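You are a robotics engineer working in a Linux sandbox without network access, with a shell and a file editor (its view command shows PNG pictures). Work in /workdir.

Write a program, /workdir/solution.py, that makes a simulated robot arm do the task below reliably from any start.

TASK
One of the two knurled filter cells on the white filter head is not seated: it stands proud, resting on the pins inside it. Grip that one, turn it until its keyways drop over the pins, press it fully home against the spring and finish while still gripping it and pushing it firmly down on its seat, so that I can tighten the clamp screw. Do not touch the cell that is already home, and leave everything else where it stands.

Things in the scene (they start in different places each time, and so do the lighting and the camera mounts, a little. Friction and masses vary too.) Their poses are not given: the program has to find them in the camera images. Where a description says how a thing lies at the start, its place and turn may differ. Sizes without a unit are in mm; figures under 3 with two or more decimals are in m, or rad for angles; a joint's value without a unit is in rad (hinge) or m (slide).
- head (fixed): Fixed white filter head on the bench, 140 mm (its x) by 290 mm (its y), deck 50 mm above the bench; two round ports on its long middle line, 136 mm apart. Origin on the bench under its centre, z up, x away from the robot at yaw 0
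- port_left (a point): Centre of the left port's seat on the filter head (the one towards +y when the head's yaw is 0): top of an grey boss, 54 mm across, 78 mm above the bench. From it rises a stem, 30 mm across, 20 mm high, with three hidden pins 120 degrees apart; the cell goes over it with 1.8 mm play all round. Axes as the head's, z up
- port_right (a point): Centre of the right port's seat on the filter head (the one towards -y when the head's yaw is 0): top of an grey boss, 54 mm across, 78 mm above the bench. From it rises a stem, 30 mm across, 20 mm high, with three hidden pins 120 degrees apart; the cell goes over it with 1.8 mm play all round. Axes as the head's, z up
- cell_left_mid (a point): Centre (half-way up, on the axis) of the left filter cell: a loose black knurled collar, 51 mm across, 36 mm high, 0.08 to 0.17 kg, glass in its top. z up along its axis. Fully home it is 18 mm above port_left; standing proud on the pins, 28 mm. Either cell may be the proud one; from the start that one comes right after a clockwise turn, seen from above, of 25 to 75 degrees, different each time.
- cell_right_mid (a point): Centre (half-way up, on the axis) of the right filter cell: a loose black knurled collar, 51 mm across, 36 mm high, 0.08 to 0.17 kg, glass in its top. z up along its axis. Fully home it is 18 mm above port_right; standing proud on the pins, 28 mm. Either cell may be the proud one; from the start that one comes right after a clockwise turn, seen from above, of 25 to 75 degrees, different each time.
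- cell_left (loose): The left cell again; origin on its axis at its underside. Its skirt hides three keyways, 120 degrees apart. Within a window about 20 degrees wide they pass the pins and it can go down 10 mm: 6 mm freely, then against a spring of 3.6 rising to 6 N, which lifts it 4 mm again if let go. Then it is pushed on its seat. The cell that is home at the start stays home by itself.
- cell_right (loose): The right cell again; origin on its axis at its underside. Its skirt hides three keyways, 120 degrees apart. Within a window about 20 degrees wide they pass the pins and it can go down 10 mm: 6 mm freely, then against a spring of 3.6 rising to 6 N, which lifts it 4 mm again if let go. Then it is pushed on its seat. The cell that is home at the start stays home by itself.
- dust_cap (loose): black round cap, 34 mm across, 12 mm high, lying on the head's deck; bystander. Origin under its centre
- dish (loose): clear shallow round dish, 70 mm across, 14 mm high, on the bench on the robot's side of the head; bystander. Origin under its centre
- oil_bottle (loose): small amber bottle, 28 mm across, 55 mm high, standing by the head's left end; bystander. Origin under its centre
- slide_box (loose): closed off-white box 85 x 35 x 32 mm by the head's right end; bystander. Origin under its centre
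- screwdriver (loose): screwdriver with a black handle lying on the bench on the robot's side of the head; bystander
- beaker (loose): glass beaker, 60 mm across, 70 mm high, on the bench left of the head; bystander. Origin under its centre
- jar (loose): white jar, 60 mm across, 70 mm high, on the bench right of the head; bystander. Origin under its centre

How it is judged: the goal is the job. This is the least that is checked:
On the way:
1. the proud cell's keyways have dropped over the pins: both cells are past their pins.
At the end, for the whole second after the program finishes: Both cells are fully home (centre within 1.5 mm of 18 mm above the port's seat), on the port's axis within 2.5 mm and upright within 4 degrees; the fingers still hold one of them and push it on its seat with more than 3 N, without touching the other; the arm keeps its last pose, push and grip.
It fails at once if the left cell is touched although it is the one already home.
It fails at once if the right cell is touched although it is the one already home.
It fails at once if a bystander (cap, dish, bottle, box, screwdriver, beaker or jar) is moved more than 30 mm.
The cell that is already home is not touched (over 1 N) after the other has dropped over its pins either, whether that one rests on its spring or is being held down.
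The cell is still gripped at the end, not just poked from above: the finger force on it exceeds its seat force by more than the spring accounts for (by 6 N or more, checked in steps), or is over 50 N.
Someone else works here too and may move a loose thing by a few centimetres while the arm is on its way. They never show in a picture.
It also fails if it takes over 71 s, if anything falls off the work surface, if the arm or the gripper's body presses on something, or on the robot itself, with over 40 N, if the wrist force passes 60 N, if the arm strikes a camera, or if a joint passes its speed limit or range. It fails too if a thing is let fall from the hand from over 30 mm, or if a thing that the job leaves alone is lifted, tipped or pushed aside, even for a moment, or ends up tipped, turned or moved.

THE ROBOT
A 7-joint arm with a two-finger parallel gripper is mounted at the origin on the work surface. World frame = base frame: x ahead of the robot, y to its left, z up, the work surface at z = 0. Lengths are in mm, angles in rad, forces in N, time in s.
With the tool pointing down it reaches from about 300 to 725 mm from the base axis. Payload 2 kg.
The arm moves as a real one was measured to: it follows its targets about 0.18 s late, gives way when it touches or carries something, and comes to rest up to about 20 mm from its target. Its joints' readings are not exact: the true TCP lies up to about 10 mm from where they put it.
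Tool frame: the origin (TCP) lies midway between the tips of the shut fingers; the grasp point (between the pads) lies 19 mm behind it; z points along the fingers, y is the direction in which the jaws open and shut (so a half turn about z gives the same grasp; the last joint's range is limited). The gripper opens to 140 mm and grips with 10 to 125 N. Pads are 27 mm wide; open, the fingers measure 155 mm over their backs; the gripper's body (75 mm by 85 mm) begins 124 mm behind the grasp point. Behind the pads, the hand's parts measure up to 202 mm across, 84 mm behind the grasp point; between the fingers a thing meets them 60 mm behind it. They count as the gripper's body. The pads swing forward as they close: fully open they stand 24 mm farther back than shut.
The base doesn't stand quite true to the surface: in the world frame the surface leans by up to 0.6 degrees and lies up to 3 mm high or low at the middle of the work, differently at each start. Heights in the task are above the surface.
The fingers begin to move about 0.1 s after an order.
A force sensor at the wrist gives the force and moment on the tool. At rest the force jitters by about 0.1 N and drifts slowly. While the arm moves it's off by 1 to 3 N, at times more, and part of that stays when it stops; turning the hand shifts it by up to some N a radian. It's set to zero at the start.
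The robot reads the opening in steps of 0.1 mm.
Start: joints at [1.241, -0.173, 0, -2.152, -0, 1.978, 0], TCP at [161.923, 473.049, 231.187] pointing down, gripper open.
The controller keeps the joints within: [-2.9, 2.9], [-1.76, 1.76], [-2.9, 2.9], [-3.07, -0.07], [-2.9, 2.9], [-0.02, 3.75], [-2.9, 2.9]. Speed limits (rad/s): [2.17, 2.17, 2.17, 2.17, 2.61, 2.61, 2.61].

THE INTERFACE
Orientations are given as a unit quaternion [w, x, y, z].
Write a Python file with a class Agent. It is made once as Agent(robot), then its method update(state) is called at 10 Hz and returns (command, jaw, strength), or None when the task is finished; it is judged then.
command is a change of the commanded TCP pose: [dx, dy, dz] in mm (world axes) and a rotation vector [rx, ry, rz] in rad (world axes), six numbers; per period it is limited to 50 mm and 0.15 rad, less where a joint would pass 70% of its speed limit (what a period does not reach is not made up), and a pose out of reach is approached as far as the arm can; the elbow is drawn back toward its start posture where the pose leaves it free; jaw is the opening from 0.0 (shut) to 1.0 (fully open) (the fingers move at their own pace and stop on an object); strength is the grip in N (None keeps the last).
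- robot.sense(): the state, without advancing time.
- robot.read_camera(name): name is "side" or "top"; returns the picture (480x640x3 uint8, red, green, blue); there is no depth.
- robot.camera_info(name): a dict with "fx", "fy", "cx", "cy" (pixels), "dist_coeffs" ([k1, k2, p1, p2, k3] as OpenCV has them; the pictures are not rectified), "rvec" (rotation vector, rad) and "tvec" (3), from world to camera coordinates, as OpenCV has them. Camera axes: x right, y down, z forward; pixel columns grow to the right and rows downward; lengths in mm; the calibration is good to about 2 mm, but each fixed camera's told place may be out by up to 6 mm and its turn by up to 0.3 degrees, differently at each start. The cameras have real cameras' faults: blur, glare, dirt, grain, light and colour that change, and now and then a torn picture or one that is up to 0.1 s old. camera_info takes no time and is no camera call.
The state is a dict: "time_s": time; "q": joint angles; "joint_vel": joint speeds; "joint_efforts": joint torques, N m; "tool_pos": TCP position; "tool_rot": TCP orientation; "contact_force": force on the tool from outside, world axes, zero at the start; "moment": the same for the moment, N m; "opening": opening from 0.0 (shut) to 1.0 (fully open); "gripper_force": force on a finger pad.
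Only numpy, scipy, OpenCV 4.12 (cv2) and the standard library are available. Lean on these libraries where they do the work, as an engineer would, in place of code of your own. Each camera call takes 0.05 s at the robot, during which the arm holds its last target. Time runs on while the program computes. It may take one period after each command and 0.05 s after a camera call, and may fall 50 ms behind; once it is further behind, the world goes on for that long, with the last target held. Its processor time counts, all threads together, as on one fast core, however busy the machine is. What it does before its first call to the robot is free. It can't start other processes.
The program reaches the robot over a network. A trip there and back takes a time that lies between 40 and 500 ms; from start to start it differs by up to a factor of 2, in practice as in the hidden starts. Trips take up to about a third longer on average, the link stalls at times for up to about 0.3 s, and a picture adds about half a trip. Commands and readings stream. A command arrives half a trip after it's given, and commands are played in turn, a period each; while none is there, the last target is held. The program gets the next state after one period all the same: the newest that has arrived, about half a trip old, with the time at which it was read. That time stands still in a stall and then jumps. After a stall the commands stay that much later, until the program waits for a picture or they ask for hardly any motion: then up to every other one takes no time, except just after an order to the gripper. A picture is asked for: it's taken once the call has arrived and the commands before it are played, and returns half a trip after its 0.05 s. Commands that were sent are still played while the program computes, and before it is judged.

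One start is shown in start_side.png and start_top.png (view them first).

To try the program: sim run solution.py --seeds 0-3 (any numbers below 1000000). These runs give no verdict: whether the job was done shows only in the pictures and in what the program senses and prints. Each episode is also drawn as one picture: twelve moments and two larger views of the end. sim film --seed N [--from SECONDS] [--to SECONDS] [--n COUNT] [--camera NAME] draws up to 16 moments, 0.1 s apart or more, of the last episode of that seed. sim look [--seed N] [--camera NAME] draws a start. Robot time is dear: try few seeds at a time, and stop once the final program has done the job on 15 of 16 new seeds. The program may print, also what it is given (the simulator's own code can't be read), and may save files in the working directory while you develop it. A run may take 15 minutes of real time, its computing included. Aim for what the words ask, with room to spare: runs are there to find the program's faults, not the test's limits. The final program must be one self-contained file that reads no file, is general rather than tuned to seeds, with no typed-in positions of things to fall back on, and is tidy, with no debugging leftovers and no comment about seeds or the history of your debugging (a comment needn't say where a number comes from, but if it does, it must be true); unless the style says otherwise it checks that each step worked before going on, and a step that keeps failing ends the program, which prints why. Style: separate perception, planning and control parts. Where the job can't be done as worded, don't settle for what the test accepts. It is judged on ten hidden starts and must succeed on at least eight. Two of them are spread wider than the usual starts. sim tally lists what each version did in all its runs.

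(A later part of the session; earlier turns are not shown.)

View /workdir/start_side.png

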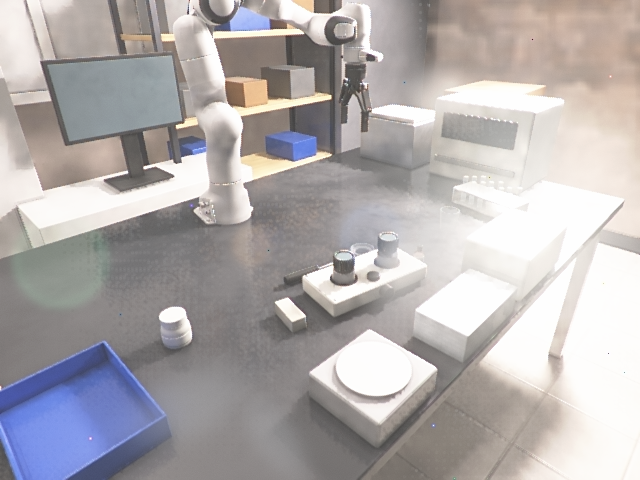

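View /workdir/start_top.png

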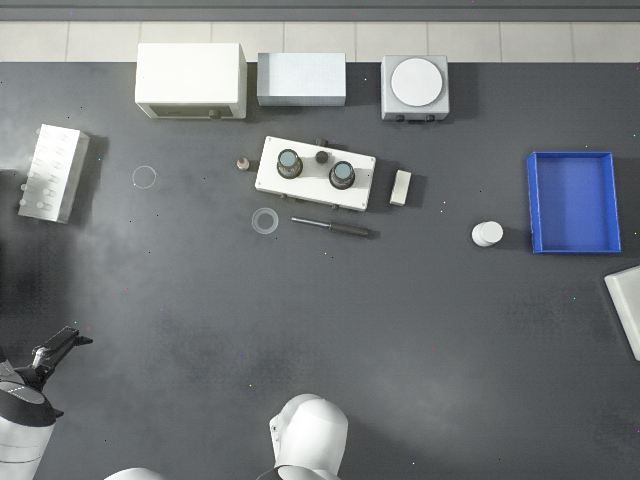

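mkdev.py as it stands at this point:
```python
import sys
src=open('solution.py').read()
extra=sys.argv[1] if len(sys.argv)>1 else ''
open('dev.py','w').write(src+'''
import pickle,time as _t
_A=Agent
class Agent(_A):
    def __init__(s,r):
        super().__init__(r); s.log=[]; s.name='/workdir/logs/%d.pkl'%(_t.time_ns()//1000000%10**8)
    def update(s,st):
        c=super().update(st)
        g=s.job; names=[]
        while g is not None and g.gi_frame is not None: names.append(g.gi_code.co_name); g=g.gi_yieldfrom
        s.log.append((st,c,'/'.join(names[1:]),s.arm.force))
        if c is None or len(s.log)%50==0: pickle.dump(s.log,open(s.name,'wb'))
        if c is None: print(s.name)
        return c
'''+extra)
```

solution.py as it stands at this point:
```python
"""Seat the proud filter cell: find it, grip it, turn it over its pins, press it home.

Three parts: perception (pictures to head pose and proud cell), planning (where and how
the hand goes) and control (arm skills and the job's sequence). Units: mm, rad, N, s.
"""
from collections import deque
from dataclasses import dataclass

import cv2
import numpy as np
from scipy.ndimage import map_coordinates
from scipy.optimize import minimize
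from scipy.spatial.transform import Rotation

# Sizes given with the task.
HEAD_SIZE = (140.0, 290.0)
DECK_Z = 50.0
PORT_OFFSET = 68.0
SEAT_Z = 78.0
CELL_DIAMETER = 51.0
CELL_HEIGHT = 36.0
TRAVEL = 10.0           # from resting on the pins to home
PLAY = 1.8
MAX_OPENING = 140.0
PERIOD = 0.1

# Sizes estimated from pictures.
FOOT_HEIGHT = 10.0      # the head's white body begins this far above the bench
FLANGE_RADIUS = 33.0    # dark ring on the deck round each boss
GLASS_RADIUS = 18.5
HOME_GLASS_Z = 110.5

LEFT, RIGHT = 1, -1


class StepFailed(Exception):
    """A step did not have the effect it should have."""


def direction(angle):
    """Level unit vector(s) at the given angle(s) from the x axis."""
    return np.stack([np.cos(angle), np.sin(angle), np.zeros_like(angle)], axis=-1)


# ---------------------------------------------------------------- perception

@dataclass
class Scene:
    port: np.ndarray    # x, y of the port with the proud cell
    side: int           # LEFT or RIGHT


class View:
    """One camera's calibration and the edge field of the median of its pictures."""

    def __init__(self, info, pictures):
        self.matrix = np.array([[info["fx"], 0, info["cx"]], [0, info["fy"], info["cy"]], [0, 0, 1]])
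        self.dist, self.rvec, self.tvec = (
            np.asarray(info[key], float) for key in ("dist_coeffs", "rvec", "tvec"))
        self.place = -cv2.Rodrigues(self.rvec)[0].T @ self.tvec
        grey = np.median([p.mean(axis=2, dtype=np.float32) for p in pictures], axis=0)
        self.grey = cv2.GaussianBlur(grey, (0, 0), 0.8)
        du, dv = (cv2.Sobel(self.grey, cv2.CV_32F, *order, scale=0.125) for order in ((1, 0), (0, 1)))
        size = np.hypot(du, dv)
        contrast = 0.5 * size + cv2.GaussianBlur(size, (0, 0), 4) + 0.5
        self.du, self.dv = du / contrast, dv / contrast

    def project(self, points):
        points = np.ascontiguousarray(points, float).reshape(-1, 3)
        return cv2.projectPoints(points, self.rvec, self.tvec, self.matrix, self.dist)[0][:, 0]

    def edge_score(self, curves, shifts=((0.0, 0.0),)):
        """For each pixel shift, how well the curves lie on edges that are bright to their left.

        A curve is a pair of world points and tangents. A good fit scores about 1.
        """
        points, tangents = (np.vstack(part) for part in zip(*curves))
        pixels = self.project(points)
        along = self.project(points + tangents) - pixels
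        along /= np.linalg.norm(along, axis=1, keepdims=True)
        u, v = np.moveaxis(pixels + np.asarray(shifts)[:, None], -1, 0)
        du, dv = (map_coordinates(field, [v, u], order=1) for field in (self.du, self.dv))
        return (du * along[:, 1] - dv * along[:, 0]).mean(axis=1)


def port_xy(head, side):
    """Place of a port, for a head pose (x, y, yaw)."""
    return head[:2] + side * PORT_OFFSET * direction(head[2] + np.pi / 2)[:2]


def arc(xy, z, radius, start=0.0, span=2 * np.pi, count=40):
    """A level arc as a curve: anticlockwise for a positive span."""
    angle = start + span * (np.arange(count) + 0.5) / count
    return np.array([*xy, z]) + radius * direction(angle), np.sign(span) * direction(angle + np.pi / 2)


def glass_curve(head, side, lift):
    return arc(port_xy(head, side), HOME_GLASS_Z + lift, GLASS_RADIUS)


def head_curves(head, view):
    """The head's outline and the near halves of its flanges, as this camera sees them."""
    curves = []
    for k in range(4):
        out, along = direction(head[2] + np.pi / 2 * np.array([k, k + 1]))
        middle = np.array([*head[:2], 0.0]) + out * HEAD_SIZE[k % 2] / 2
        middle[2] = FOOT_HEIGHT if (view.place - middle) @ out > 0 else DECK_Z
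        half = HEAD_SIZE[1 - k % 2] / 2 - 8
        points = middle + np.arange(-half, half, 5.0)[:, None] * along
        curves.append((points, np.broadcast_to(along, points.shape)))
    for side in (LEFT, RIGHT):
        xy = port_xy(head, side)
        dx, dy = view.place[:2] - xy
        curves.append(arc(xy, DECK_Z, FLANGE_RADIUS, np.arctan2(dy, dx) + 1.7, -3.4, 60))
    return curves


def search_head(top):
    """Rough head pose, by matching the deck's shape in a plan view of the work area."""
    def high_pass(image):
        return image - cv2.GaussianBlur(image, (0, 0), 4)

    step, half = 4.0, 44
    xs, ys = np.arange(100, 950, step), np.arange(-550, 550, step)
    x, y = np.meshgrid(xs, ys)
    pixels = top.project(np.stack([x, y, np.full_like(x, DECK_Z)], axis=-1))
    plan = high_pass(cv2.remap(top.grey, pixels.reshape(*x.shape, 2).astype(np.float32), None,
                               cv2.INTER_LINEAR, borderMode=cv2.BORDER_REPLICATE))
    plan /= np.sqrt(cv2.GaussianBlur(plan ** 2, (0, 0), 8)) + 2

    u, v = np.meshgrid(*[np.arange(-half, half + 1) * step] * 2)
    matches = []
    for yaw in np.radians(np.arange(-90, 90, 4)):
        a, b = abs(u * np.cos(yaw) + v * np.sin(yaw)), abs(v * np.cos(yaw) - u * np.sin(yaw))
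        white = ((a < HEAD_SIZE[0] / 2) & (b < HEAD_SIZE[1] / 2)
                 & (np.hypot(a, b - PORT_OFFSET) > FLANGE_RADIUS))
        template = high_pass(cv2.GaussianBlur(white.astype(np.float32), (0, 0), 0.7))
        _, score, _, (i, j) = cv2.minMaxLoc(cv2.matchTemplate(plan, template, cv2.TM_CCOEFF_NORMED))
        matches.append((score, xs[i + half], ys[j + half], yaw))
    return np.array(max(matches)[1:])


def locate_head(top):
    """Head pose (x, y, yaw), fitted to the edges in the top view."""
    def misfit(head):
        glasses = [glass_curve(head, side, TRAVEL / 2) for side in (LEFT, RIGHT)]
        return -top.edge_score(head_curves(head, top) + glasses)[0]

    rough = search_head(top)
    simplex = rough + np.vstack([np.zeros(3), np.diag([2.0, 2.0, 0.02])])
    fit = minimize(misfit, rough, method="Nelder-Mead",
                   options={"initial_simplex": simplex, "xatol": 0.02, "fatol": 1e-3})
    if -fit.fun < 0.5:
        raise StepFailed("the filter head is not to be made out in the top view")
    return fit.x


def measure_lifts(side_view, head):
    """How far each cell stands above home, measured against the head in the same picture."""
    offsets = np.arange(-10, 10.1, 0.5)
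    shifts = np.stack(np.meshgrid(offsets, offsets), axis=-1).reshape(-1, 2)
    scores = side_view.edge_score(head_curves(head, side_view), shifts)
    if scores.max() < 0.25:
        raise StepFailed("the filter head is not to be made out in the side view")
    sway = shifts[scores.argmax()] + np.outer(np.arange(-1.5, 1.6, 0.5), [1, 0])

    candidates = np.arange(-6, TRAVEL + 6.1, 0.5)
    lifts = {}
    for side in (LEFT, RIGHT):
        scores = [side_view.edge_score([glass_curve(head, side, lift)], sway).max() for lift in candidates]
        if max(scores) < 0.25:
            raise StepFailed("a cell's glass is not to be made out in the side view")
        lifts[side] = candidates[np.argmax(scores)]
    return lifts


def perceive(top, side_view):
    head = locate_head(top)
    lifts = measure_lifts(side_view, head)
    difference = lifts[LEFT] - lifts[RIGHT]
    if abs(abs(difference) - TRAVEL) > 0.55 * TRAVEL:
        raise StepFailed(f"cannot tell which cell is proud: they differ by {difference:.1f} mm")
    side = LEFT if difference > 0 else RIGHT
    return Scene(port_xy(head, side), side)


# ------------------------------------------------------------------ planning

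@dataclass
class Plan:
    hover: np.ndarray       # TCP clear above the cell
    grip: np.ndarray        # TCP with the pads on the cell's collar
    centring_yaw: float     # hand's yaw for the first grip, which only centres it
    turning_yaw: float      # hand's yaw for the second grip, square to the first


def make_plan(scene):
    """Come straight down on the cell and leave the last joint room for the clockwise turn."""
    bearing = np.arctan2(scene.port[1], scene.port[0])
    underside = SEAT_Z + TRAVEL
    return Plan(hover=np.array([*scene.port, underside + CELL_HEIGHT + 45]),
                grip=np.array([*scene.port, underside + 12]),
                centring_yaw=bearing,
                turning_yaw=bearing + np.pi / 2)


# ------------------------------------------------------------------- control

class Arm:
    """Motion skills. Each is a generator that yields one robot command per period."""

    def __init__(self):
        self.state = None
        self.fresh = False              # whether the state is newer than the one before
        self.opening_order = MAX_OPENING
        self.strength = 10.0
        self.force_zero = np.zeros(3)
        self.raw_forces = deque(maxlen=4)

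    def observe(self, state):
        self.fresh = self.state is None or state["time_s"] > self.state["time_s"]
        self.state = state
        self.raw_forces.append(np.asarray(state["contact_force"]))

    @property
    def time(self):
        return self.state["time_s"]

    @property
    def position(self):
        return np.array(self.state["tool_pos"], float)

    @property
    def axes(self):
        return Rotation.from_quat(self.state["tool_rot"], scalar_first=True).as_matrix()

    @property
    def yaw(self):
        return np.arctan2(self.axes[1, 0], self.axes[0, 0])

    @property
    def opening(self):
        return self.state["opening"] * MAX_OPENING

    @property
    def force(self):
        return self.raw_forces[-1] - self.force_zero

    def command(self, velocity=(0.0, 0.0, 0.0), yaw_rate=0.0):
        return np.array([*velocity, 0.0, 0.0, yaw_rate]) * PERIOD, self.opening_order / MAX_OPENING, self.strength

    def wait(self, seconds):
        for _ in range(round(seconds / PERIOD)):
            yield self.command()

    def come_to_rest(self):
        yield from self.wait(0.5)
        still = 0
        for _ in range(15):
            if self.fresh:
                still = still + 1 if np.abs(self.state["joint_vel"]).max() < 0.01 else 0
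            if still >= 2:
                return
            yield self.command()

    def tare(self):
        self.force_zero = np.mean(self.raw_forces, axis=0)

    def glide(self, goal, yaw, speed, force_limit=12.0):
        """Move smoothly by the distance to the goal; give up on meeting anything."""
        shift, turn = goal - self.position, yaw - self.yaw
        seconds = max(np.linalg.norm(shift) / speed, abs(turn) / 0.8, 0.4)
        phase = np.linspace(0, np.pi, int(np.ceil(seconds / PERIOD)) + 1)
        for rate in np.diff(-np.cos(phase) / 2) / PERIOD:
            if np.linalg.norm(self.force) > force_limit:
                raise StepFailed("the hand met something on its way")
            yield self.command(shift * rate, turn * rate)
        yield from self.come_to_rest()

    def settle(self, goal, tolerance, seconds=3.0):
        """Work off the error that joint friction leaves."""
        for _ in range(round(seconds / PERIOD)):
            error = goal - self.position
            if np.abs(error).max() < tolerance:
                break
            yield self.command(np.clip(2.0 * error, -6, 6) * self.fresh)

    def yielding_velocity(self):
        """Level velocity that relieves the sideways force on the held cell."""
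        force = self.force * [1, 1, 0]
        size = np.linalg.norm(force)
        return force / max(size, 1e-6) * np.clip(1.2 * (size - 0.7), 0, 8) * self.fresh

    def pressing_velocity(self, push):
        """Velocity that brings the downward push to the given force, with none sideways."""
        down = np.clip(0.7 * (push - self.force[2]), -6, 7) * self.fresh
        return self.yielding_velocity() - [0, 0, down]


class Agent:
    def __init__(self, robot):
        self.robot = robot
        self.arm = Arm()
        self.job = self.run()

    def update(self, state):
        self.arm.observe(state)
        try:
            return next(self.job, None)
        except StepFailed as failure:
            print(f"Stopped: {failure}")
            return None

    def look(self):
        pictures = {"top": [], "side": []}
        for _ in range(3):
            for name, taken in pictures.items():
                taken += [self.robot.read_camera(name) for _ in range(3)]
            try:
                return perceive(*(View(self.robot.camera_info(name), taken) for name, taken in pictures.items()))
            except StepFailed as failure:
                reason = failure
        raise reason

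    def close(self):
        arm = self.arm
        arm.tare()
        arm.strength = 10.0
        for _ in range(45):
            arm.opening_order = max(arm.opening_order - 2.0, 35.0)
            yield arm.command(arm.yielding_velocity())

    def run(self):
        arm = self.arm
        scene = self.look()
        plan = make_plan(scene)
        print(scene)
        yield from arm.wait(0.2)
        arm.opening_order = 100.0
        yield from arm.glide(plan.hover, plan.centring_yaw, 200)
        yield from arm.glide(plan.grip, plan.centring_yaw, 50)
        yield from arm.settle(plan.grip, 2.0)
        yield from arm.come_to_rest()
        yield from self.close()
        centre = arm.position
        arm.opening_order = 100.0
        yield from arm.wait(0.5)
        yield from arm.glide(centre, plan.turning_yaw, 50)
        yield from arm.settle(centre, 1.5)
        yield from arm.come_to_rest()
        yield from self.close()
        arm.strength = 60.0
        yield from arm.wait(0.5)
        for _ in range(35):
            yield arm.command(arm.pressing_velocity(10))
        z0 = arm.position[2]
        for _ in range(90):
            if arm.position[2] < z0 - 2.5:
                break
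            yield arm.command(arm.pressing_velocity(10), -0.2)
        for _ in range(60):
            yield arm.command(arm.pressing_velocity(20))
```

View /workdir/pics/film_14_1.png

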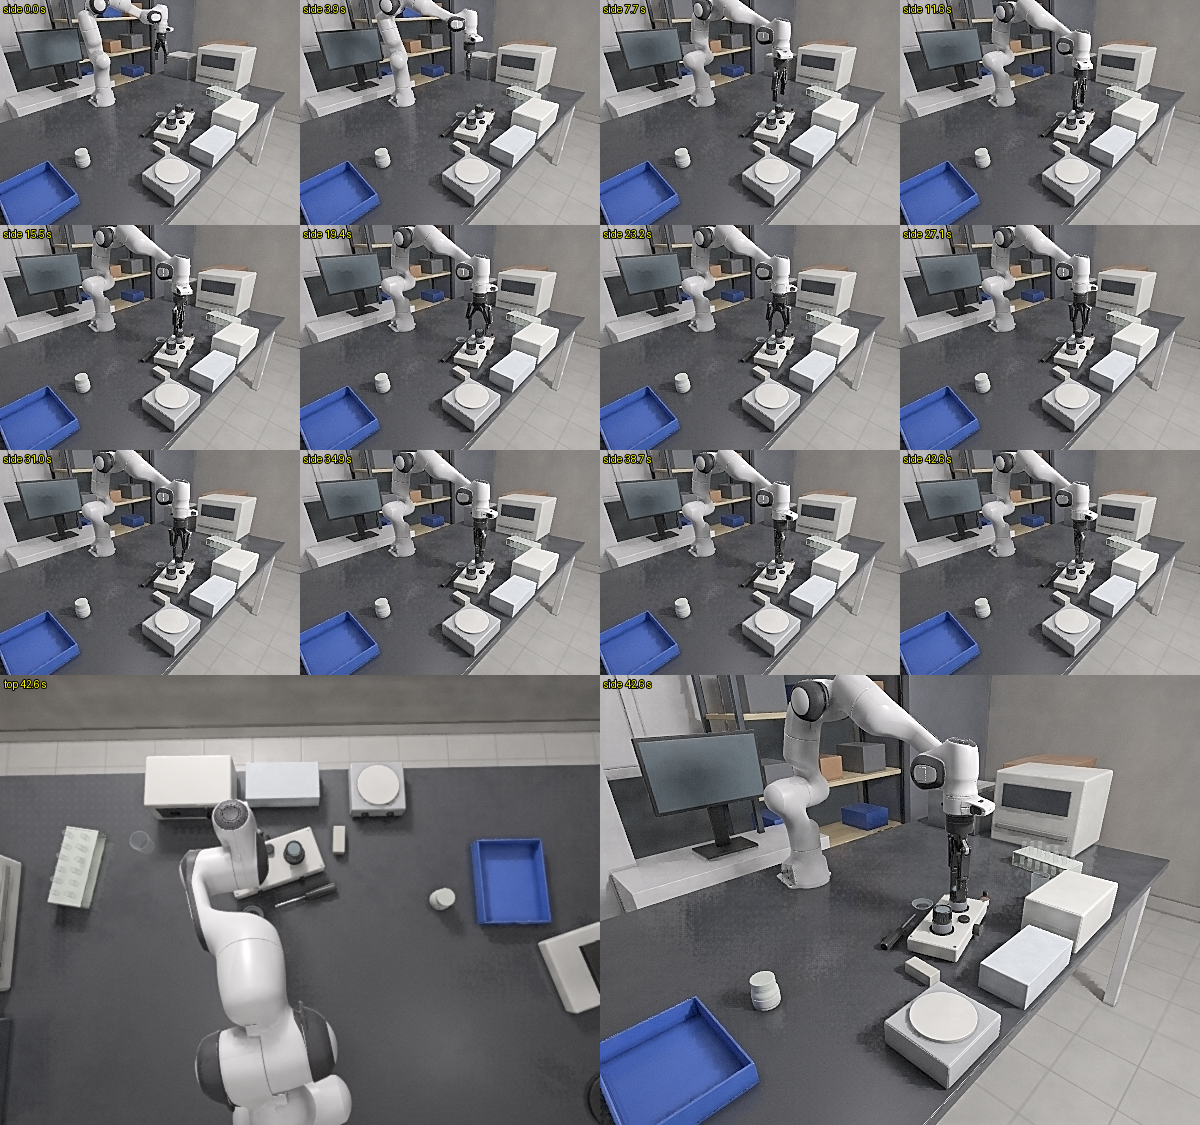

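```bash
cd /workdir; python3 - <<'E'
s=open('solution.py').read()
s=s[:s.index('def measure_lifts')]
s=s.replace('import minimize','import least_squares, minimize').replace('PLAY = 1.8\n','').replace('PERIOD = 0.1\n','PERIOD = 0.1\nTIME_LIMIT = 71.0\n')
s=s.replace("of the port with the proud cell\n    side: int           # LEFT or RIGHT","of the port with the proud cell\n    side: int           # LEFT or RIGHT\n    lift: float         # how much higher that cell stands than the other")
s+='''def register(side_view, head):
    """Pixel shift between where the side camera should see the head and where it does."""
    offsets = np.arange(-10, 10.1, 0.5)
    shifts = np.stack(np.meshgrid(offsets, offsets), axis=-1).reshape(-1, 2)
    scores = side_view.edge_score(head_curves(head, side_view), shifts)
    if scores.max() < 0.25:
        raise StepFailed("the filter head is not to be made out in the side view")
    return shifts[scores.argmax()]


def measure_lift(side_view, head, side, shift):
    """How far a cell stands above home, measured against the head in the same picture."""
    sway = shift + np.outer(np.arange(-1.5, 1.6, 0.5), [1, 0])
    lifts = np.arange(-6, TRAVEL + 6.1, 0.5)
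    scores = [side_view.edge_score([glass_curve(head, side, lift)], sway).max() for lift in lifts]
    if max(scores) < 0.25:
        raise StepFailed("a cell's glass is not to be made out in the side view")
    return lifts[np.argmax(scores)]


def fuse(top, side_view, xy, shift):
    """Place of a deck point that shares the cameras' disagreement between them."""
    point = np.array([*xy, DECK_Z])
    seen = [(top, top.project(point)[0]), (side_view, side_view.project(point)[0] + shift)]

    def residuals(p):
        return np.concatenate([view.project(p)[0] - pixel for view, pixel in seen] + [[p[2] - DECK_Z]])

    return least_squares(residuals, point).x[:2]


def perceive(top, side_view):
    head = locate_head(top)
    shift = register(side_view, head)
    difference = measure_lift(side_view, head, LEFT, shift) - measure_lift(side_view, head, RIGHT, shift)
    if abs(abs(difference) - TRAVEL) > 0.55 * TRAVEL:
        raise StepFailed(f"cannot tell which cell is proud: they differ by {difference:.1f} mm")
    side = LEFT if difference > 0 else RIGHT
    return Scene(fuse(top, side_view, port_xy(head, side), shift), side, abs(difference))


# ------------------------------------------------------------------ planning

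SEARCH_OPENING = 120.0      # clears the cell with the hand 30 mm off its axis
GRIP_OPENING = 76.0         # clears it once the axis is known
RIM_OPENING = 40.0          # puts the fingertips over the collar's rim, outside the glass
GRIP_DEPTH = 25.0           # of the TCP below the rim, which keeps the fingertips off the boss
LIGHT_GRIP, FIRM_GRIP = 10.0, 70.0
TURNING_PUSH, SEATING_PUSH = 10.0, 20.0
TURN_RATE = 0.18            # slow enough to stop inside the keyways' window despite the delay
MAX_TURN = np.radians(130)  # the keyways repeat every 120 degrees


@dataclass
class Plan:
    """The hand's way to the cell. Cameras and joint readings are too rough to grip by, so
    two light grips, square to each other, find the axis and a touch finds the rim."""
    axis: np.ndarray        # x, y of the cell
    rim_z: float            # height of its top
    turning_yaw: float      # leaves the last joint room for the clockwise turn
    cross_yaw: float

    def above(self, clearance):
        return np.array([*self.axis, self.rim_z + clearance])

    def grip(self):
        return self.above(-GRIP_DEPTH)


def make_plan(scene):
    bearing = np.arctan2(scene.port[1], scene.port[0])
    return Plan(axis=scene.port, rim_z=SEAT_Z + TRAVEL + CELL_HEIGHT,
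                turning_yaw=bearing + np.pi / 2, cross_yaw=bearing)


# ------------------------------------------------------------------- control

def periods(seconds):
    return range(round(seconds / PERIOD))


class Arm:
    """Motion skills. Each is a generator that yields one robot command per period."""

    def __init__(self):
        self.state = None
        self.fresh = False      # feedback acts only on a state newer than the one before
        self.jaw = MAX_OPENING
        self.strength = LIGHT_GRIP
        self.wrenches = deque(maxlen=3)
        self.wrench_zero = np.zeros(6)

    def observe(self, state):
        self.fresh = self.state is None or state["time_s"] > self.state["time_s"]
        self.state = state
        self.wrenches.append(np.concatenate([state["contact_force"], state["moment"]]))

    def tare(self):
        self.wrench_zero = np.mean(self.wrenches, axis=0)

    @property
    def position(self):
        return np.array(self.state["tool_pos"], float)

    @property
    def axes(self):
        return Rotation.from_quat(self.state["tool_rot"], scalar_first=True).as_matrix()

    @property
    def yaw(self):
        return np.arctan2(self.axes[1, 0], self.axes[0, 0])

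    @property
    def opening(self):
        return self.state["opening"] * MAX_OPENING

    @property
    def force(self):
        return (self.wrenches[-1] - self.wrench_zero)[:3]

    @property
    def twist(self):
        return (self.wrenches[-1] - self.wrench_zero)[5]

    @property
    def holds_cell(self):
        return (abs(self.opening - CELL_DIAMETER) < 8
                and self.state["gripper_force"] > 0.7 * self.strength)

    def command(self, velocity=(0.0, 0.0, 0.0), yaw_rate=0.0):
        return np.array([*velocity, 0.0, 0.0, yaw_rate]) * PERIOD, self.jaw / MAX_OPENING, self.strength

    def holding_velocity(self, goal):
        """Works off the position error that joint friction leaves."""
        return np.clip(1.5 * (goal - self.position), -10, 10) * self.fresh

    def yielding_velocity(self):
        """Relieves the sideways force on the fingers."""
        force = self.force * [1, 1, 0]
        size = np.linalg.norm(force)
        return force / max(size, 1e-6) * np.clip(1.2 * (size - 0.8), 0, 8) * self.fresh

    def pressing_velocity(self, push):
        """Brings the downward push to the given force, with none sideways."""
        return self.yielding_velocity() - [0, 0, np.clip(push - self.force[2], -8, 9) * self.fresh]

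    def wait(self, seconds):
        for _ in periods(seconds):
            yield self.command()

    def set_jaw(self, opening):
        self.jaw = opening
        for _ in periods(2.5):
            if abs(self.opening - opening) < 2:
                return
            yield self.command()
        raise StepFailed(f"the fingers stopped at {self.opening:.0f} mm instead of {opening:.0f} mm")

    def glide(self, goal, yaw, speed):
        """Move smoothly by the distance to the goal; give up on meeting anything."""
        shift, turn = goal - self.position, yaw - self.yaw
        seconds = max(np.linalg.norm(shift) / speed, abs(turn) / 0.9, 0.4)
        phase = np.linspace(0, np.pi, int(np.ceil(seconds / PERIOD)) + 1)
        force_limit = np.linalg.norm(self.force) + 10
        for rate in np.diff(-np.cos(phase) / 2) / PERIOD:
            if np.linalg.norm(self.force) > force_limit:
                raise StepFailed("the hand met something on its way")
            yield self.command(shift * rate, turn * rate)
        yield from self.wait(0.6)

    def move(self, goal, yaw, speed, tolerance):
        """Glide to the goal, then close in on it."""
        yield from self.glide(goal, yaw, speed)
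        for _ in periods(2.5):
            if np.abs(goal - self.position).max() < tolerance:
                return
            if np.linalg.norm(self.force) > 10:
                raise StepFailed("the hand met something on its way")
            yield self.command(self.holding_velocity(goal))
        if np.abs(goal - self.position).max() > tolerance + 5:
            raise StepFailed("the hand did not get to its goal")

    def close_lightly(self, place):
        """Close slowly on the cell, giving way along the jaws and staying put otherwise."""
        self.tare()
        self.strength = LIGHT_GRIP
        held = 0
        for _ in periods(6.0):
            self.jaw = max(self.jaw - 25 * PERIOD, CELL_DIAMETER - 20)
            along = np.outer(self.axes[:, 1], self.axes[:, 1])
            velocity = along @ self.yielding_velocity()
            if np.linalg.norm(self.force) < 1.5:
                velocity += (np.eye(3) - along) @ self.holding_velocity(place)
            held = held + 1 if self.holds_cell else 0
            if held >= 5:
                return
            yield self.command(velocity)
        raise StepFailed(f"the fingers closed to {self.opening:.0f} mm without finding the cell")

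    def touch_down(self, xy, lowest):
        """Sink slowly until the fingertips meet something; returns the TCP's height there."""
        self.tare()
        for _ in periods(8.0):
            if self.force[2] > 3.5:
                return self.position[2]
            if self.position[2] < lowest:
                break
            vx, vy, _ = self.holding_velocity(np.array([*xy, lowest]))
            yield self.command((vx, vy, -11.0))
        raise StepFailed("the fingertips did not meet the cell's rim")

    def press(self, push, seconds, yaw_rate=0.0):
        """Push down on the held cell for a while."""
        for _ in periods(seconds):
            if not self.holds_cell:
                raise StepFailed("the grip on the cell was lost")
            yield self.command(self.pressing_velocity(push), yaw_rate)

    def press_up_to(self, push):
        """Push down on the held cell until the force is nearly reached."""
        for _ in periods(7.0):
            if self.force[2] > 0.85 * push:
                return
            yield from self.press(push, PERIOD)
        raise StepFailed(f"the push stayed at {self.force[2]:.0f} N instead of {push:.0f} N")


class Agent:
    """The job's sequence: every step checks its own result and is tried again if it fails."""

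    def __init__(self, robot):
        self.robot = robot
        self.arm = Arm()
        self.plan = None
        self.proud_z = None     # TCP height with the gripped cell resting on its pins
        self.job = self.run()

    def update(self, state):
        self.arm.observe(state)
        try:
            if state["time_s"] > TIME_LIMIT - 2:
                raise StepFailed("out of time")
            return next(self.job, None)
        except StepFailed as failure:
            print(f"Stopped: {failure}.")
            return None

    def run(self):
        scene = self.look()
        print(f"The {'left' if scene.side == LEFT else 'right'} cell is proud by {scene.lift:.1f} mm.")
        self.plan = make_plan(scene)
        yield from self.attempt(self.find_axis, recover=self.back_off)
        yield from self.attempt(self.find_rim, recover=self.back_off)
        yield from self.attempt(self.turn_over_pins, recover=self.back_off)
        yield from self.attempt(self.press_home, recover=self.wiggle)

    def attempt(self, step, recover):
        try:
            yield from step()
        except StepFailed as failure:
            print(f"Trying again: {failure}.")
            yield from recover()
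            yield from step()

    def look(self, rounds=4):
        """Find the proud cell, adding pictures while they leave it in doubt."""
        pictures = {"top": [], "side": []}
        for rounds_left in reversed(range(rounds)):
            for name in 3 * list(pictures):
                pictures[name].append(self.robot.read_camera(name))
            try:
                return perceive(*(View(self.robot.camera_info(name), pictures[name]) for name in pictures))
            except StepFailed:
                if not rounds_left:
                    raise

    def find_axis(self):
        """Let two light grips draw the hand onto the cell's axis."""
        arm, plan = self.arm, self.plan
        arm.jaw = SEARCH_OPENING
        yield from arm.glide(plan.above(40), plan.turning_yaw, speed=200)
        for yaw in (plan.turning_yaw, plan.cross_yaw):
            yield from arm.move(plan.grip(), yaw, speed=45, tolerance=3.5)
            yield from arm.close_lightly(plan.grip())
            jaws = arm.axes[:2, 1]
            plan.axis = plan.axis + jaws * (jaws @ (arm.position[:2] - plan.axis))
            yield from arm.set_jaw(SEARCH_OPENING)

    def find_rim(self):
        """Measure the cell's height by touching its rim with both fingertips."""
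        arm, plan = self.arm, self.plan
        yield from arm.move(plan.above(24), plan.turning_yaw, speed=45, tolerance=4)
        yield from arm.set_jaw(RIM_OPENING)
        plan.rim_z = yield from arm.touch_down(plan.axis, lowest=plan.rim_z - 22)
        yield from arm.glide(plan.above(16), arm.yaw, speed=40)

    def turn_over_pins(self):
        """Grip the cell, lean on it and turn it clockwise until it drops."""
        arm, plan = self.arm, self.plan
        yield from arm.set_jaw(GRIP_OPENING)
        yield from arm.move(plan.grip(), plan.turning_yaw, speed=40, tolerance=2.5)
        yield from arm.close_lightly(plan.grip())
        arm.strength = FIRM_GRIP
        yield from arm.wait(1.0)
        self.proud_z = arm.position[2]
        yield from arm.press_up_to(TURNING_PUSH)
        for _ in periods(MAX_TURN / TURN_RATE):
            if self.proud_z - arm.position[2] > 0.3 * TRAVEL:
                return
            if abs(arm.twist) > 1.0:
                raise StepFailed("the cell will not turn")
            yield from arm.press(TURNING_PUSH, PERIOD, -TURN_RATE)
        raise StepFailed("the keyways did not drop over the pins")

    def press_home(self):
        """Press through the spring and check that the cell has gone all the way down."""
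        arm = self.arm
        yield from arm.press_up_to(SEATING_PUSH)
        yield from arm.press(SEATING_PUSH, 2.0)
        yield from arm.wait(0.8)
        travel, push = self.proud_z - arm.position[2], arm.force[2]
        if not (TRAVEL - 1 < travel < TRAVEL + 3 and push > 0.7 * SEATING_PUSH and arm.holds_cell):
            raise StepFailed(f"the cell is not seen to be held home: down {travel:.1f} mm under {push:.0f} N")
        print(f"Seated: the cell went down {travel:.1f} mm and is held there with {push:.0f} N.")

    def back_off(self):
        """Let go and rise clear of the cell."""
        arm = self.arm
        yield from arm.wait(0.6)
        yield from arm.glide(arm.position + [0, 0, np.clip(arm.force[2], 0, 15)], arm.yaw, speed=40)
        yield from arm.set_jaw(SEARCH_OPENING)
        yield from arm.glide(np.array([*arm.position[:2], self.plan.above(40)[2]]), arm.yaw, speed=60)

    def wiggle(self):
        """Free a cell that sticks on its way down."""
        for seconds, sense in ((0.5, 1), (1.0, -1), (0.5, 1)):
            yield from self.arm.press(SEATING_PUSH, seconds, sense * TURN_RATE)
'''
open('solution.py','w').write(s)
E
cat > summ.py <<'E'
import pickle,numpy as np,sys,glob,os
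from scipy.spatial.transform import Rotation as Ro
np.set_printoptions(suppress=True,precision=1,linewidth=200,floatmode='fixed')
for f in sorted(glob.glob('logs/*'),key=os.path.getmtime)[-int(sys.argv[1]):]:
    L=[l for l in pickle.load(open(f,'rb')) if l[1] is not None];print(f)
    import itertools
    for n,g in itertools.groupby(L,key=lambda l:'/'.join(l[2].split('/')[1:3])):
        g=list(g);s=g[-1][0];R=Ro.from_quat(s['tool_rot'],scalar_first=True).as_matrix();F=np.array([l[3] for l in g])
        if len(sys.argv)>2 or any(k in n for k in('close','touch','press')):
          print('  %.1f %-30s'%(s['time_s'],n),g[0][0]['tool_pos'],s['tool_pos'],'F',F[-1],'max %.1f %.1f Mz %.2f'%(np.hypot(*F[:,:2].T).max(),abs(F[:,2]).max(),max(abs(l[0]['moment'][2]) for l in g)),'yaw %.0f'%np.degrees(np.arctan2(R[1,0],R[0,0])),np.degrees(R[:2,2]),'o%.1f'%(s['opening']*140))
E
python3 mkdev.py; sim run dev.py --seeds 0-3; python3 summ.py 4 all
```

```text
seed 0: ran (52.51 s, 0.19 s of it while the program computed)
  peaks (forces smoothed over 0.04 s; joint_speed as a share of its limit): {'wrist_N': 21.91, 'joint_speed': 0.52}
  printed:
    The left cell is proud by 11.5 mm.
    Seated: the cell went down 10.0 mm and is held there with 21 N.
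    /workdir/logs/21483652.pkl
seed 1: ran (46.75 s, 0.2 s of it while the program computed)
  peaks (forces smoothed over 0.04 s; joint_speed as a share of its limit): {'wrist_N': 19.2, 'joint_speed': 0.52}
  printed:
    The left cell is proud by 12.5 mm.
    Seated: the cell went down 10.2 mm and is held there with 19 N.
    /workdir/logs/21483651.pkl
seed 2: ran (50.78 s, 0.19 s of it while the program computed)
  peaks (forces smoothed over 0.04 s; joint_speed as a share of its limit): {'wrist_N': 19.3, 'joint_speed': 0.52}
  printed:
    The left cell is proud by 12.0 mm.
    Seated: the cell went down 11.7 mm and is held there with 19 N.
    /workdir/logs/21483655.pkl
seed 3: ran (49.33 s, 0.18 s of it while the program computed)
  peaks (forces smoothed over 0.04 s; joint_speed as a share of its limit): {'wrist_N': 21.63, 'joint_speed': 0.51}
  printed:
    The left cell is proud by 10.5 mm.
    Seated: the cell went down 10.2 mm and is held there with 20 N.
    /workdir/logs/21483656.pkl
seed 0 drawn, picture: /workdir/pics/film_18_0.png
seed 1 drawn, picture: /workdir/pics/film_18_1.png
seed 2 drawn, picture: /workdir/pics/film_18_2.png
seed 3 drawn, picture: /workdir/pics/film_18_3.png
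4 run
logs/21483651.pkl
  5.3 find_axis/glide                [161.7 472.4 230.0] [595.6 121.7 159.7] F [0.0 0.2 0.0] max 1.4 1.1 Mz 0.02 yaw 101 [ 0.6 -0.5] o120.0
  7.8 find_axis/move                 [595.7 123.0 159.8] [598.2 126.6 102.0] F [0.0 0.2 0.4] max 0.8 0.7 Mz 0.02 yaw 101 [-0.9  0.4] o120.0
  11.2 find_axis/close_lightly        [598.4 126.1 102.0] [606.4 124.3  99.9] F [1.6 0.4 2.6] max 4.2 2.6 Mz 0.02 yaw 102 [0.3 0.7] o50.5
  11.8 find_axis/set_jaw              [606.4 124.3  99.9] [605.7 124.0  98.1] F [ 0.2  0.1 -0.2] max 1.7 3.0 Mz 0.03 yaw 102 [0.1 0.7] o104.1
  14.8 find_axis/move                 [605.6 124.0  98.0] [606.8 120.2  99.0] F [-0.3 -0.2 -0.3] max 1.0 0.6 Mz 0.02 yaw 13 [ 0.4 -0.3] o120.0
  18.3 find_axis/close_lightly        [606.5 121.5  98.9] [609.4 114.0 100.1] F [-0.8 -2.2  3.4] max 6.9 5.1 Mz 0.05 yaw 13 [ 0.5 -0.4] o50.7
  18.9 find_axis/set_jaw              [609.4 114.0 100.1] [608.4 118.2  99.7] F [-0.4  0.0  0.6] max 2.4 4.0 Mz 0.04 yaw 13 [ 0.5 -0.2] o104.2
  22.1 find_rim/move                  [608.2 119.2  99.7] [609.3 115.5 144.0] F [0.5 0.4 0.0] max 0.8 0.6 Mz 0.02 yaw 99 [0.1 0.6] o120.0
  22.7 find_rim/set_jaw               [609.4 114.2 145.1] [609.3 111.6 148.3] F [ 0.4  0.3 -0.1] max 0.6 0.1 Mz 0.01 yaw 99 [0.2 0.4] o66.4
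  26.4 find_rim/touch_down            [609.3 111.6 148.2] [608.2 113.7 125.3] F [-0.9 -0.3  3.0] max 1.0 3.0 Mz 0.03 yaw 100 [-0.7 -0.3] o40.0
  27.5 find_rim/glide                 [608.2 113.7 125.2] [610.4 113.8 127.1] F [-0.1 -0.1 -0.0] max 1.7 5.0 Mz 0.02 yaw 100 [-0.4 -0.3] o40.0
  28.0 turn_over_pins/set_jaw         [610.4 113.8 127.1] [610.4 113.7 127.1] F [-0.2 -0.2  0.1] max 0.2 0.1 Mz 0.02 yaw 100 [-0.4 -0.3] o70.7
  30.1 turn_over_pins/move            [610.4 113.7 127.1] [610.7 114.4 103.0] F [-0.1 -0.0  0.2] max 0.3 0.8 Mz 0.02 yaw 101 [-0.8 -0.4] o76.1
  31.8 turn_over_pins/close_lightly   [610.4 114.3 102.3] [610.1 114.0  99.9] F [-0.2 -0.2  1.9] max 0.9 1.9 Mz 0.03 yaw 101 [-0.7 -0.4] o50.8
  32.8 turn_over_pins/wait            [610.1 114.0  99.9] [610.0 113.8 100.5] F [-0.2 -0.2  1.3] max 1.2 1.9 Mz 0.05 yaw 101 [-0.6 -0.4] o47.4
  35.1 turn_over_pins/press_up_to     [610.0 113.8 100.5] [609.9 113.8 100.3] F [-2.2 -0.6  8.3] max 2.2 8.3 Mz 0.02 yaw 101 [-0.6 -0.4] o47.6
  39.4 turn_over_pins/press           [609.9 113.8 100.3] [610.9 112.8  97.7] F [-0.2  0.5  0.0] max 2.5 10.2 Mz 0.09 yaw 64 [-0.1 -0.3] o47.4
  42.3 press_home/press_up_to         [610.0 112.7  92.2] [609.6 112.7  90.2] F [-3.0 -0.7 16.8] max 3.2 16.8 Mz 0.08 yaw 59 [ 0.1 -0.2] o47.6
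  44.3 press_home/press               [609.6 112.7  90.1] [609.5 112.9  90.2] F [-2.0 -0.7 18.9] max 3.1 19.0 Mz 0.08 yaw 59 [ 0.7 -0.0] o47.6
  45.1 press_home/wait                [609.5 112.9  90.2] [609.5 112.9  90.2] F [-1.8 -0.7 18.9] max 2.0 19.1 Mz 0.08 yaw 59 [0.8 0.0] o47.6
logs/21483656.pkl
  5.1 find_axis/glide                [161.7 472.4 230.0] [448.9  78.4 161.5] F [ 0.0 -0.2 -0.3] max 1.9 1.0 Mz 0.02 yaw 99 [-0.4 -0.3] o120.0
  8.0 find_axis/move                 [448.8  79.1 161.7] [462.0  80.2 100.8] F [-0.2 -0.1 -0.0] max 0.6 0.6 Mz 0.02 yaw 100 [-0.6 -0.9] o120.0
  11.5 find_axis/close_lightly        [461.3  80.3  99.9] [459.3  80.5  97.9] F [-0.1  0.1 -1.5] max 0.8 1.5 Mz 0.02 yaw 100 [-0.6 -1.0] o51.0
  12.1 find_axis/set_jaw              [459.3  80.5  97.9] [459.3  80.6  98.0] F [-0.1 -0.0  0.1] max 0.2 1.5 Mz 0.01 yaw 100 [-0.6 -0.9] o96.2
  14.5 find_axis/move                 [459.4  80.6  98.0] [459.8  80.2  98.8] F [ 0.1 -0.1 -0.3] max 1.0 1.3 Mz 0.03 yaw 12 [-0.6 -0.6] o120.0
  18.0 find_axis/close_lightly        [459.8  80.3  98.8] [460.3  79.4  99.6] F [ 0.2  0.2 -1.1] max 0.5 1.3 Mz 0.02 yaw 12 [-0.5 -0.5] o50.7
  18.6 find_axis/set_jaw              [460.3  79.4  99.6] [460.4  79.4  99.6] F [0.1 0.1 0.3] max 0.3 1.2 Mz 0.01 yaw 12 [-0.5 -0.5] o95.9
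  21.9 find_rim/move                  [460.3  79.4  99.6] [458.8  84.2 146.0] F [ 0.1  0.5 -0.1] max 1.2 0.7 Mz 0.03 yaw 98 [0.0 0.5] o120.0
  22.6 find_rim/set_jaw               [459.1  83.1 146.6] [460.0  78.3 148.4] F [-0.0  0.3  0.1] max 0.4 0.3 Mz 0.01 yaw 98 [0.1 0.5] o49.8
  26.6 find_rim/touch_down            [460.0  78.3 148.4] [462.1  79.4 123.8] F [-0.6 -0.2  3.3] max 0.7 3.3 Mz 0.02 yaw 98 [-0.6 -0.1] o40.0
  27.7 find_rim/glide                 [462.3  79.5 123.8] [463.3  79.8 123.9] F [-0.2 -0.3  0.5] max 1.1 6.3 Mz 0.02 yaw 98 [-0.3 -0.1] o40.0
  28.2 turn_over_pins/set_jaw         [463.3  79.8 123.9] [463.3  79.8 123.9] F [ 0.0 -0.2  0.2] max 0.4 0.6 Mz 0.02 yaw 98 [-0.3 -0.1] o58.1
  31.4 turn_over_pins/move            [463.3  79.9 123.9] [457.7  78.8  95.9] F [-0.0  0.0  0.2] max 0.4 0.5 Mz 0.02 yaw 100 [-0.5 -0.2] o76.1
  33.2 turn_over_pins/close_lightly   [458.3  78.9  96.3] [461.7  79.6  98.9] F [-2.8 -0.6  3.0] max 3.1 3.4 Mz 0.02 yaw 100 [-0.2 -0.2] o50.8
  34.2 turn_over_pins/wait            [461.7  79.6  98.9] [461.2  79.6  99.5] F [-0.4 -0.1  0.9] max 3.0 3.1 Mz 0.01 yaw 100 [-0.3 -0.2] o47.4
  37.5 turn_over_pins/press_up_to     [461.2  79.6  99.5] [461.2  79.5  99.3] F [-2.6 -0.4  8.4] max 2.7 8.4 Mz 0.02 yaw 100 [-0.3 -0.2] o47.4
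  41.8 turn_over_pins/press           [461.2  79.6  99.3] [461.1  78.9  97.9] F [1.4 0.5 0.8] max 5.1 14.0 Mz 0.10 yaw 63 [ 0.0 -0.2] o47.4
  44.9 press_home/press_up_to         [459.4  79.3  94.1] [460.6  79.8  89.4] F [-2.7 -0.2 16.7] max 2.7 16.7 Mz 0.05 yaw 58 [ 0.8 -0.0] o47.4
  46.9 press_home/press               [460.7  79.8  89.4] [460.8  79.8  89.3] F [-2.8 -0.3 20.7] max 3.6 21.2 Mz 0.08 yaw 58 [ 0.9 -0.0] o47.4
  47.7 press_home/wait                [460.8  79.8  89.3] [460.8  79.9  89.4] F [-2.3 -0.1 20.2] max 2.6 20.6 Mz 0.05 yaw 58 [1.1 0.0] o47.4
logs/21483655.pkl
  6.2 find_axis/glide                [161.7 472.4 230.0] [629.2 -18.8 159.7] F [ 0.1 -0.2 -0.0] max 1.3 0.9 Mz 0.02 yaw 87 [ 0.4 -0.5] o120.0
  8.6 find_axis/move                 [629.7 -17.3 159.7] [633.5 -15.5 101.8] F [ 0.2 -0.2  0.1] max 0.8 0.7 Mz 0.02 yaw 89 [-0.8  0.6] o120.0
  12.1 find_axis/close_lightly        [633.5 -15.7 101.7] [632.4 -19.1  98.5] F [-2.5  0.1  3.5] max 3.4 3.5 Mz 0.02 yaw 90 [-0.9  0.8] o51.1
  12.7 find_axis/set_jaw              [632.4 -19.0  98.4] [632.6 -19.2  98.3] F [-0.1 -0.0  0.2] max 2.6 4.0 Mz 0.03 yaw 90 [-0.9  0.8] o94.2
  15.7 find_axis/move                 [632.7 -19.2  98.3] [633.3 -22.8  99.6] F [-0.3 -0.0  0.1] max 0.9 0.8 Mz 0.03 yaw -1 [-0.7 -0.2] o120.0
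  19.2 find_axis/close_lightly        [633.3 -21.5  99.4] [633.4 -24.3  99.6] F [-0.0 -2.4  0.1] max 2.4 0.4 Mz 0.03 yaw -1 [-0.6 -0.2] o50.8
  19.9 find_axis/set_jaw              [633.3 -24.3  99.6] [633.4 -20.4  99.4] F [-0.3  0.3 -0.2] max 2.3 0.5 Mz 0.04 yaw -1 [-0.6  0.0] o91.8
  22.9 find_rim/move                  [633.4 -18.2  99.4] [631.4 -20.2 143.8] F [ 0.2  0.0 -0.4] max 1.1 0.6 Mz 0.03 yaw 86 [0.3 0.7] o120.0
  23.7 find_rim/set_jaw               [631.4 -21.2 144.1] [632.2 -26.4 147.3] F [ 0.2  0.2 -0.2] max 0.3 0.4 Mz 0.01 yaw 86 [0.3 0.3] o49.8
  27.4 find_rim/touch_down            [632.2 -26.5 147.2] [631.1 -24.8 126.1] F [-1.0 -0.2  3.2] max 1.0 3.2 Mz 0.02 yaw 87 [-0.7 -0.4] o40.0
  28.5 find_rim/glide                 [631.1 -24.7 126.1] [632.8 -24.3 127.5] F [0.2 0.0 0.2] max 2.1 6.0 Mz 0.02 yaw 87 [-0.5 -0.5] o40.0
  29.0 turn_over_pins/set_jaw         [633.1 -24.2 127.8] [633.2 -24.4 127.9] F [ 0.0 -0.2  0.2] max 0.3 0.2 Mz 0.01 yaw 87 [-0.5 -0.5] o60.3
  31.4 turn_over_pins/move            [633.2 -24.5 127.9] [634.9 -24.4 100.5] F [ 0.3 -0.1  0.1] max 0.7 0.5 Mz 0.02 yaw 88 [-0.9 -0.5] o76.1
  33.2 turn_over_pins/close_lightly   [634.6 -24.5  99.9] [632.5 -24.6  99.7] F [-0.8  0.1 -0.6] max 1.3 0.9 Mz 0.02 yaw 88 [-1.0 -0.5] o50.8
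  34.2 turn_over_pins/wait            [632.5 -24.6  99.7] [632.4 -24.6 101.5] F [-0.7 -0.2 -0.8] max 1.6 0.8 Mz 0.01 yaw 88 [-0.9 -0.5] o47.7
  37.1 turn_over_pins/press_up_to     [632.4 -24.6 101.5] [632.2 -24.6  99.9] F [-2.4  0.0  8.5] max 2.5 8.5 Mz 0.02 yaw 88 [-0.8 -0.6] o47.7
  43.3 turn_over_pins/press           [632.2 -24.6  99.8] [632.2 -24.5  98.7] F [-0.7  0.4  8.3] max 2.5 10.1 Mz 0.06 yaw 32 [ 0.1 -0.3] o47.7
  46.3 press_home/press_up_to         [631.7 -24.4  97.9] [630.1 -24.5  89.8] F [-3.2 -0.4 16.9] max 3.2 16.9 Mz 0.08 yaw 26 [ 0.2 -0.3] o47.7
  48.3 press_home/press               [630.1 -24.5  89.8] [630.0 -24.4  89.8] F [-1.9 -0.4 18.9] max 3.3 18.9 Mz 0.08 yaw 26 [ 0.8 -0.1] o47.7
  49.1 press_home/wait                [630.0 -24.4  89.8] [630.0 -24.4  89.8] F [-1.8 -0.4 19.2] max 2.0 19.2 Mz 0.09 yaw 26 [ 0.9 -0.0] o47.7
logs/21483652.pkl
  6.3 find_axis/glide                [161.7 472.4 230.0] [472.1 -38.4 161.6] F [-0.2 -0.1  0.0] max 1.2 1.1 Mz 0.03 yaw 85 [-0.5 -0.1] o120.0
  9.3 find_axis/move                 [472.4 -37.9 161.7] [485.8 -40.3 100.6] F [-0.2  0.0  0.1] max 0.7 0.6 Mz 0.02 yaw 85 [-0.9 -0.8] o120.0
  12.9 find_axis/close_lightly        [485.1 -40.0  99.6] [485.1 -39.5  99.3] F [ 0.9  0.0 -1.4] max 1.0 1.4 Mz 0.02 yaw 85 [-0.5 -0.8] o51.1
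  13.7 find_axis/set_jaw              [485.2 -39.5  99.3] [485.2 -39.2  99.4] F [0.0 0.1 0.2] max 1.1 1.6 Mz 0.02 yaw 85 [-0.5 -0.8] o117.2
  16.1 find_axis/move                 [485.2 -39.2  99.5] [485.1 -40.0  99.5] F [ 0.7 -0.5 -0.3] max 1.3 0.7 Mz 0.04 yaw -2 [-0.5 -0.5] o120.0
  19.7 find_axis/close_lightly        [485.2 -39.9  99.5] [485.4 -44.5 100.9] F [ 0.0 -1.4 -0.3] max 1.8 0.5 Mz 0.04 yaw -3 [-0.3 -0.5] o50.5
  20.5 find_axis/set_jaw              [485.4 -44.5 100.9] [485.5 -43.6 100.9] F [0.1 0.1 0.3] max 1.4 0.5 Mz 0.02 yaw -3 [-0.3 -0.5] o116.7
  24.1 find_rim/move                  [485.5 -43.6 100.9] [485.4 -40.5 146.8] F [-0.6  0.7 -0.0] max 1.5 1.0 Mz 0.04 yaw 83 [ 0.2 -0.3] o120.0
  24.9 find_rim/set_jaw               [485.3 -41.3 147.7] [485.0 -45.9 150.3] F [-0.8  0.8 -0.1] max 1.2 0.2 Mz 0.01 yaw 83 [ 0.2 -0.3] o53.9
  28.9 find_rim/touch_down            [485.0 -46.0 150.3] [486.3 -44.9 128.7] F [-0.9 -0.1  3.4] max 0.9 3.4 Mz 0.02 yaw 84 [-0.6 -0.4] o40.0
  30.0 find_rim/glide                 [486.3 -44.9 128.7] [486.4 -44.9 128.7] F [-1.9 -0.3  4.3] max 2.4 7.4 Mz 0.01 yaw 84 [-0.5 -0.4] o40.0
  30.6 turn_over_pins/set_jaw         [486.5 -44.9 128.7] [486.5 -44.8 128.7] F [ 0.4 -0.4  0.1] max 1.9 3.9 Mz 0.01 yaw 84 [-0.5 -0.4] o52.0
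  33.0 turn_over_pins/move            [486.5 -44.6 128.7] [484.9 -44.4 106.3] F [-0.0 -0.3  0.4] max 0.4 1.0 Mz 0.02 yaw 85 [-0.8 -0.4] o76.1
  34.9 turn_over_pins/close_lightly   [484.9 -44.5 105.8] [485.5 -44.6 102.7] F [-0.7  0.1  3.5] max 0.9 3.6 Mz 0.03 yaw 85 [-0.7 -0.4] o50.8
  35.9 turn_over_pins/wait            [485.5 -44.6 102.7] [486.1 -44.5 103.3] F [-0.3 -0.1  2.4] max 0.8 3.6 Mz 0.02 yaw 85 [-0.6 -0.4] o47.6
  38.3 turn_over_pins/press_up_to     [486.1 -44.5 103.3] [486.9 -44.6 103.2] F [-1.7  0.0  8.2] max 1.8 8.2 Mz 0.02 yaw 85 [-0.5 -0.4] o47.6
  44.7 turn_over_pins/press           [486.9 -44.6 103.1] [487.1 -44.8 101.8] F [ 0.1 -0.1  7.1] max 4.0 13.1 Mz 0.07 yaw 28 [ 0.0 -0.4] o47.6
  48.0 press_home/press_up_to         [485.6 -44.8  99.9] [487.0 -44.3  93.3] F [-2.0 -0.1 16.7] max 2.3 16.7 Mz 0.08 yaw 21 [ 0.7 -0.4] o47.6
  50.0 press_home/press               [487.1 -44.3  93.3] [487.4 -44.2  93.3] F [-3.0 -0.3 21.5] max 3.1 21.5 Mz 0.07 yaw 21 [ 0.8 -0.4] o47.6
  50.7 press_home/wait                [487.4 -44.2  93.3] [487.4 -44.2  93.3] F [-2.5 -0.2 20.9] max 2.9 21.4 Mz 0.07 yaw 21 [ 0.9 -0.4] o47.6
```

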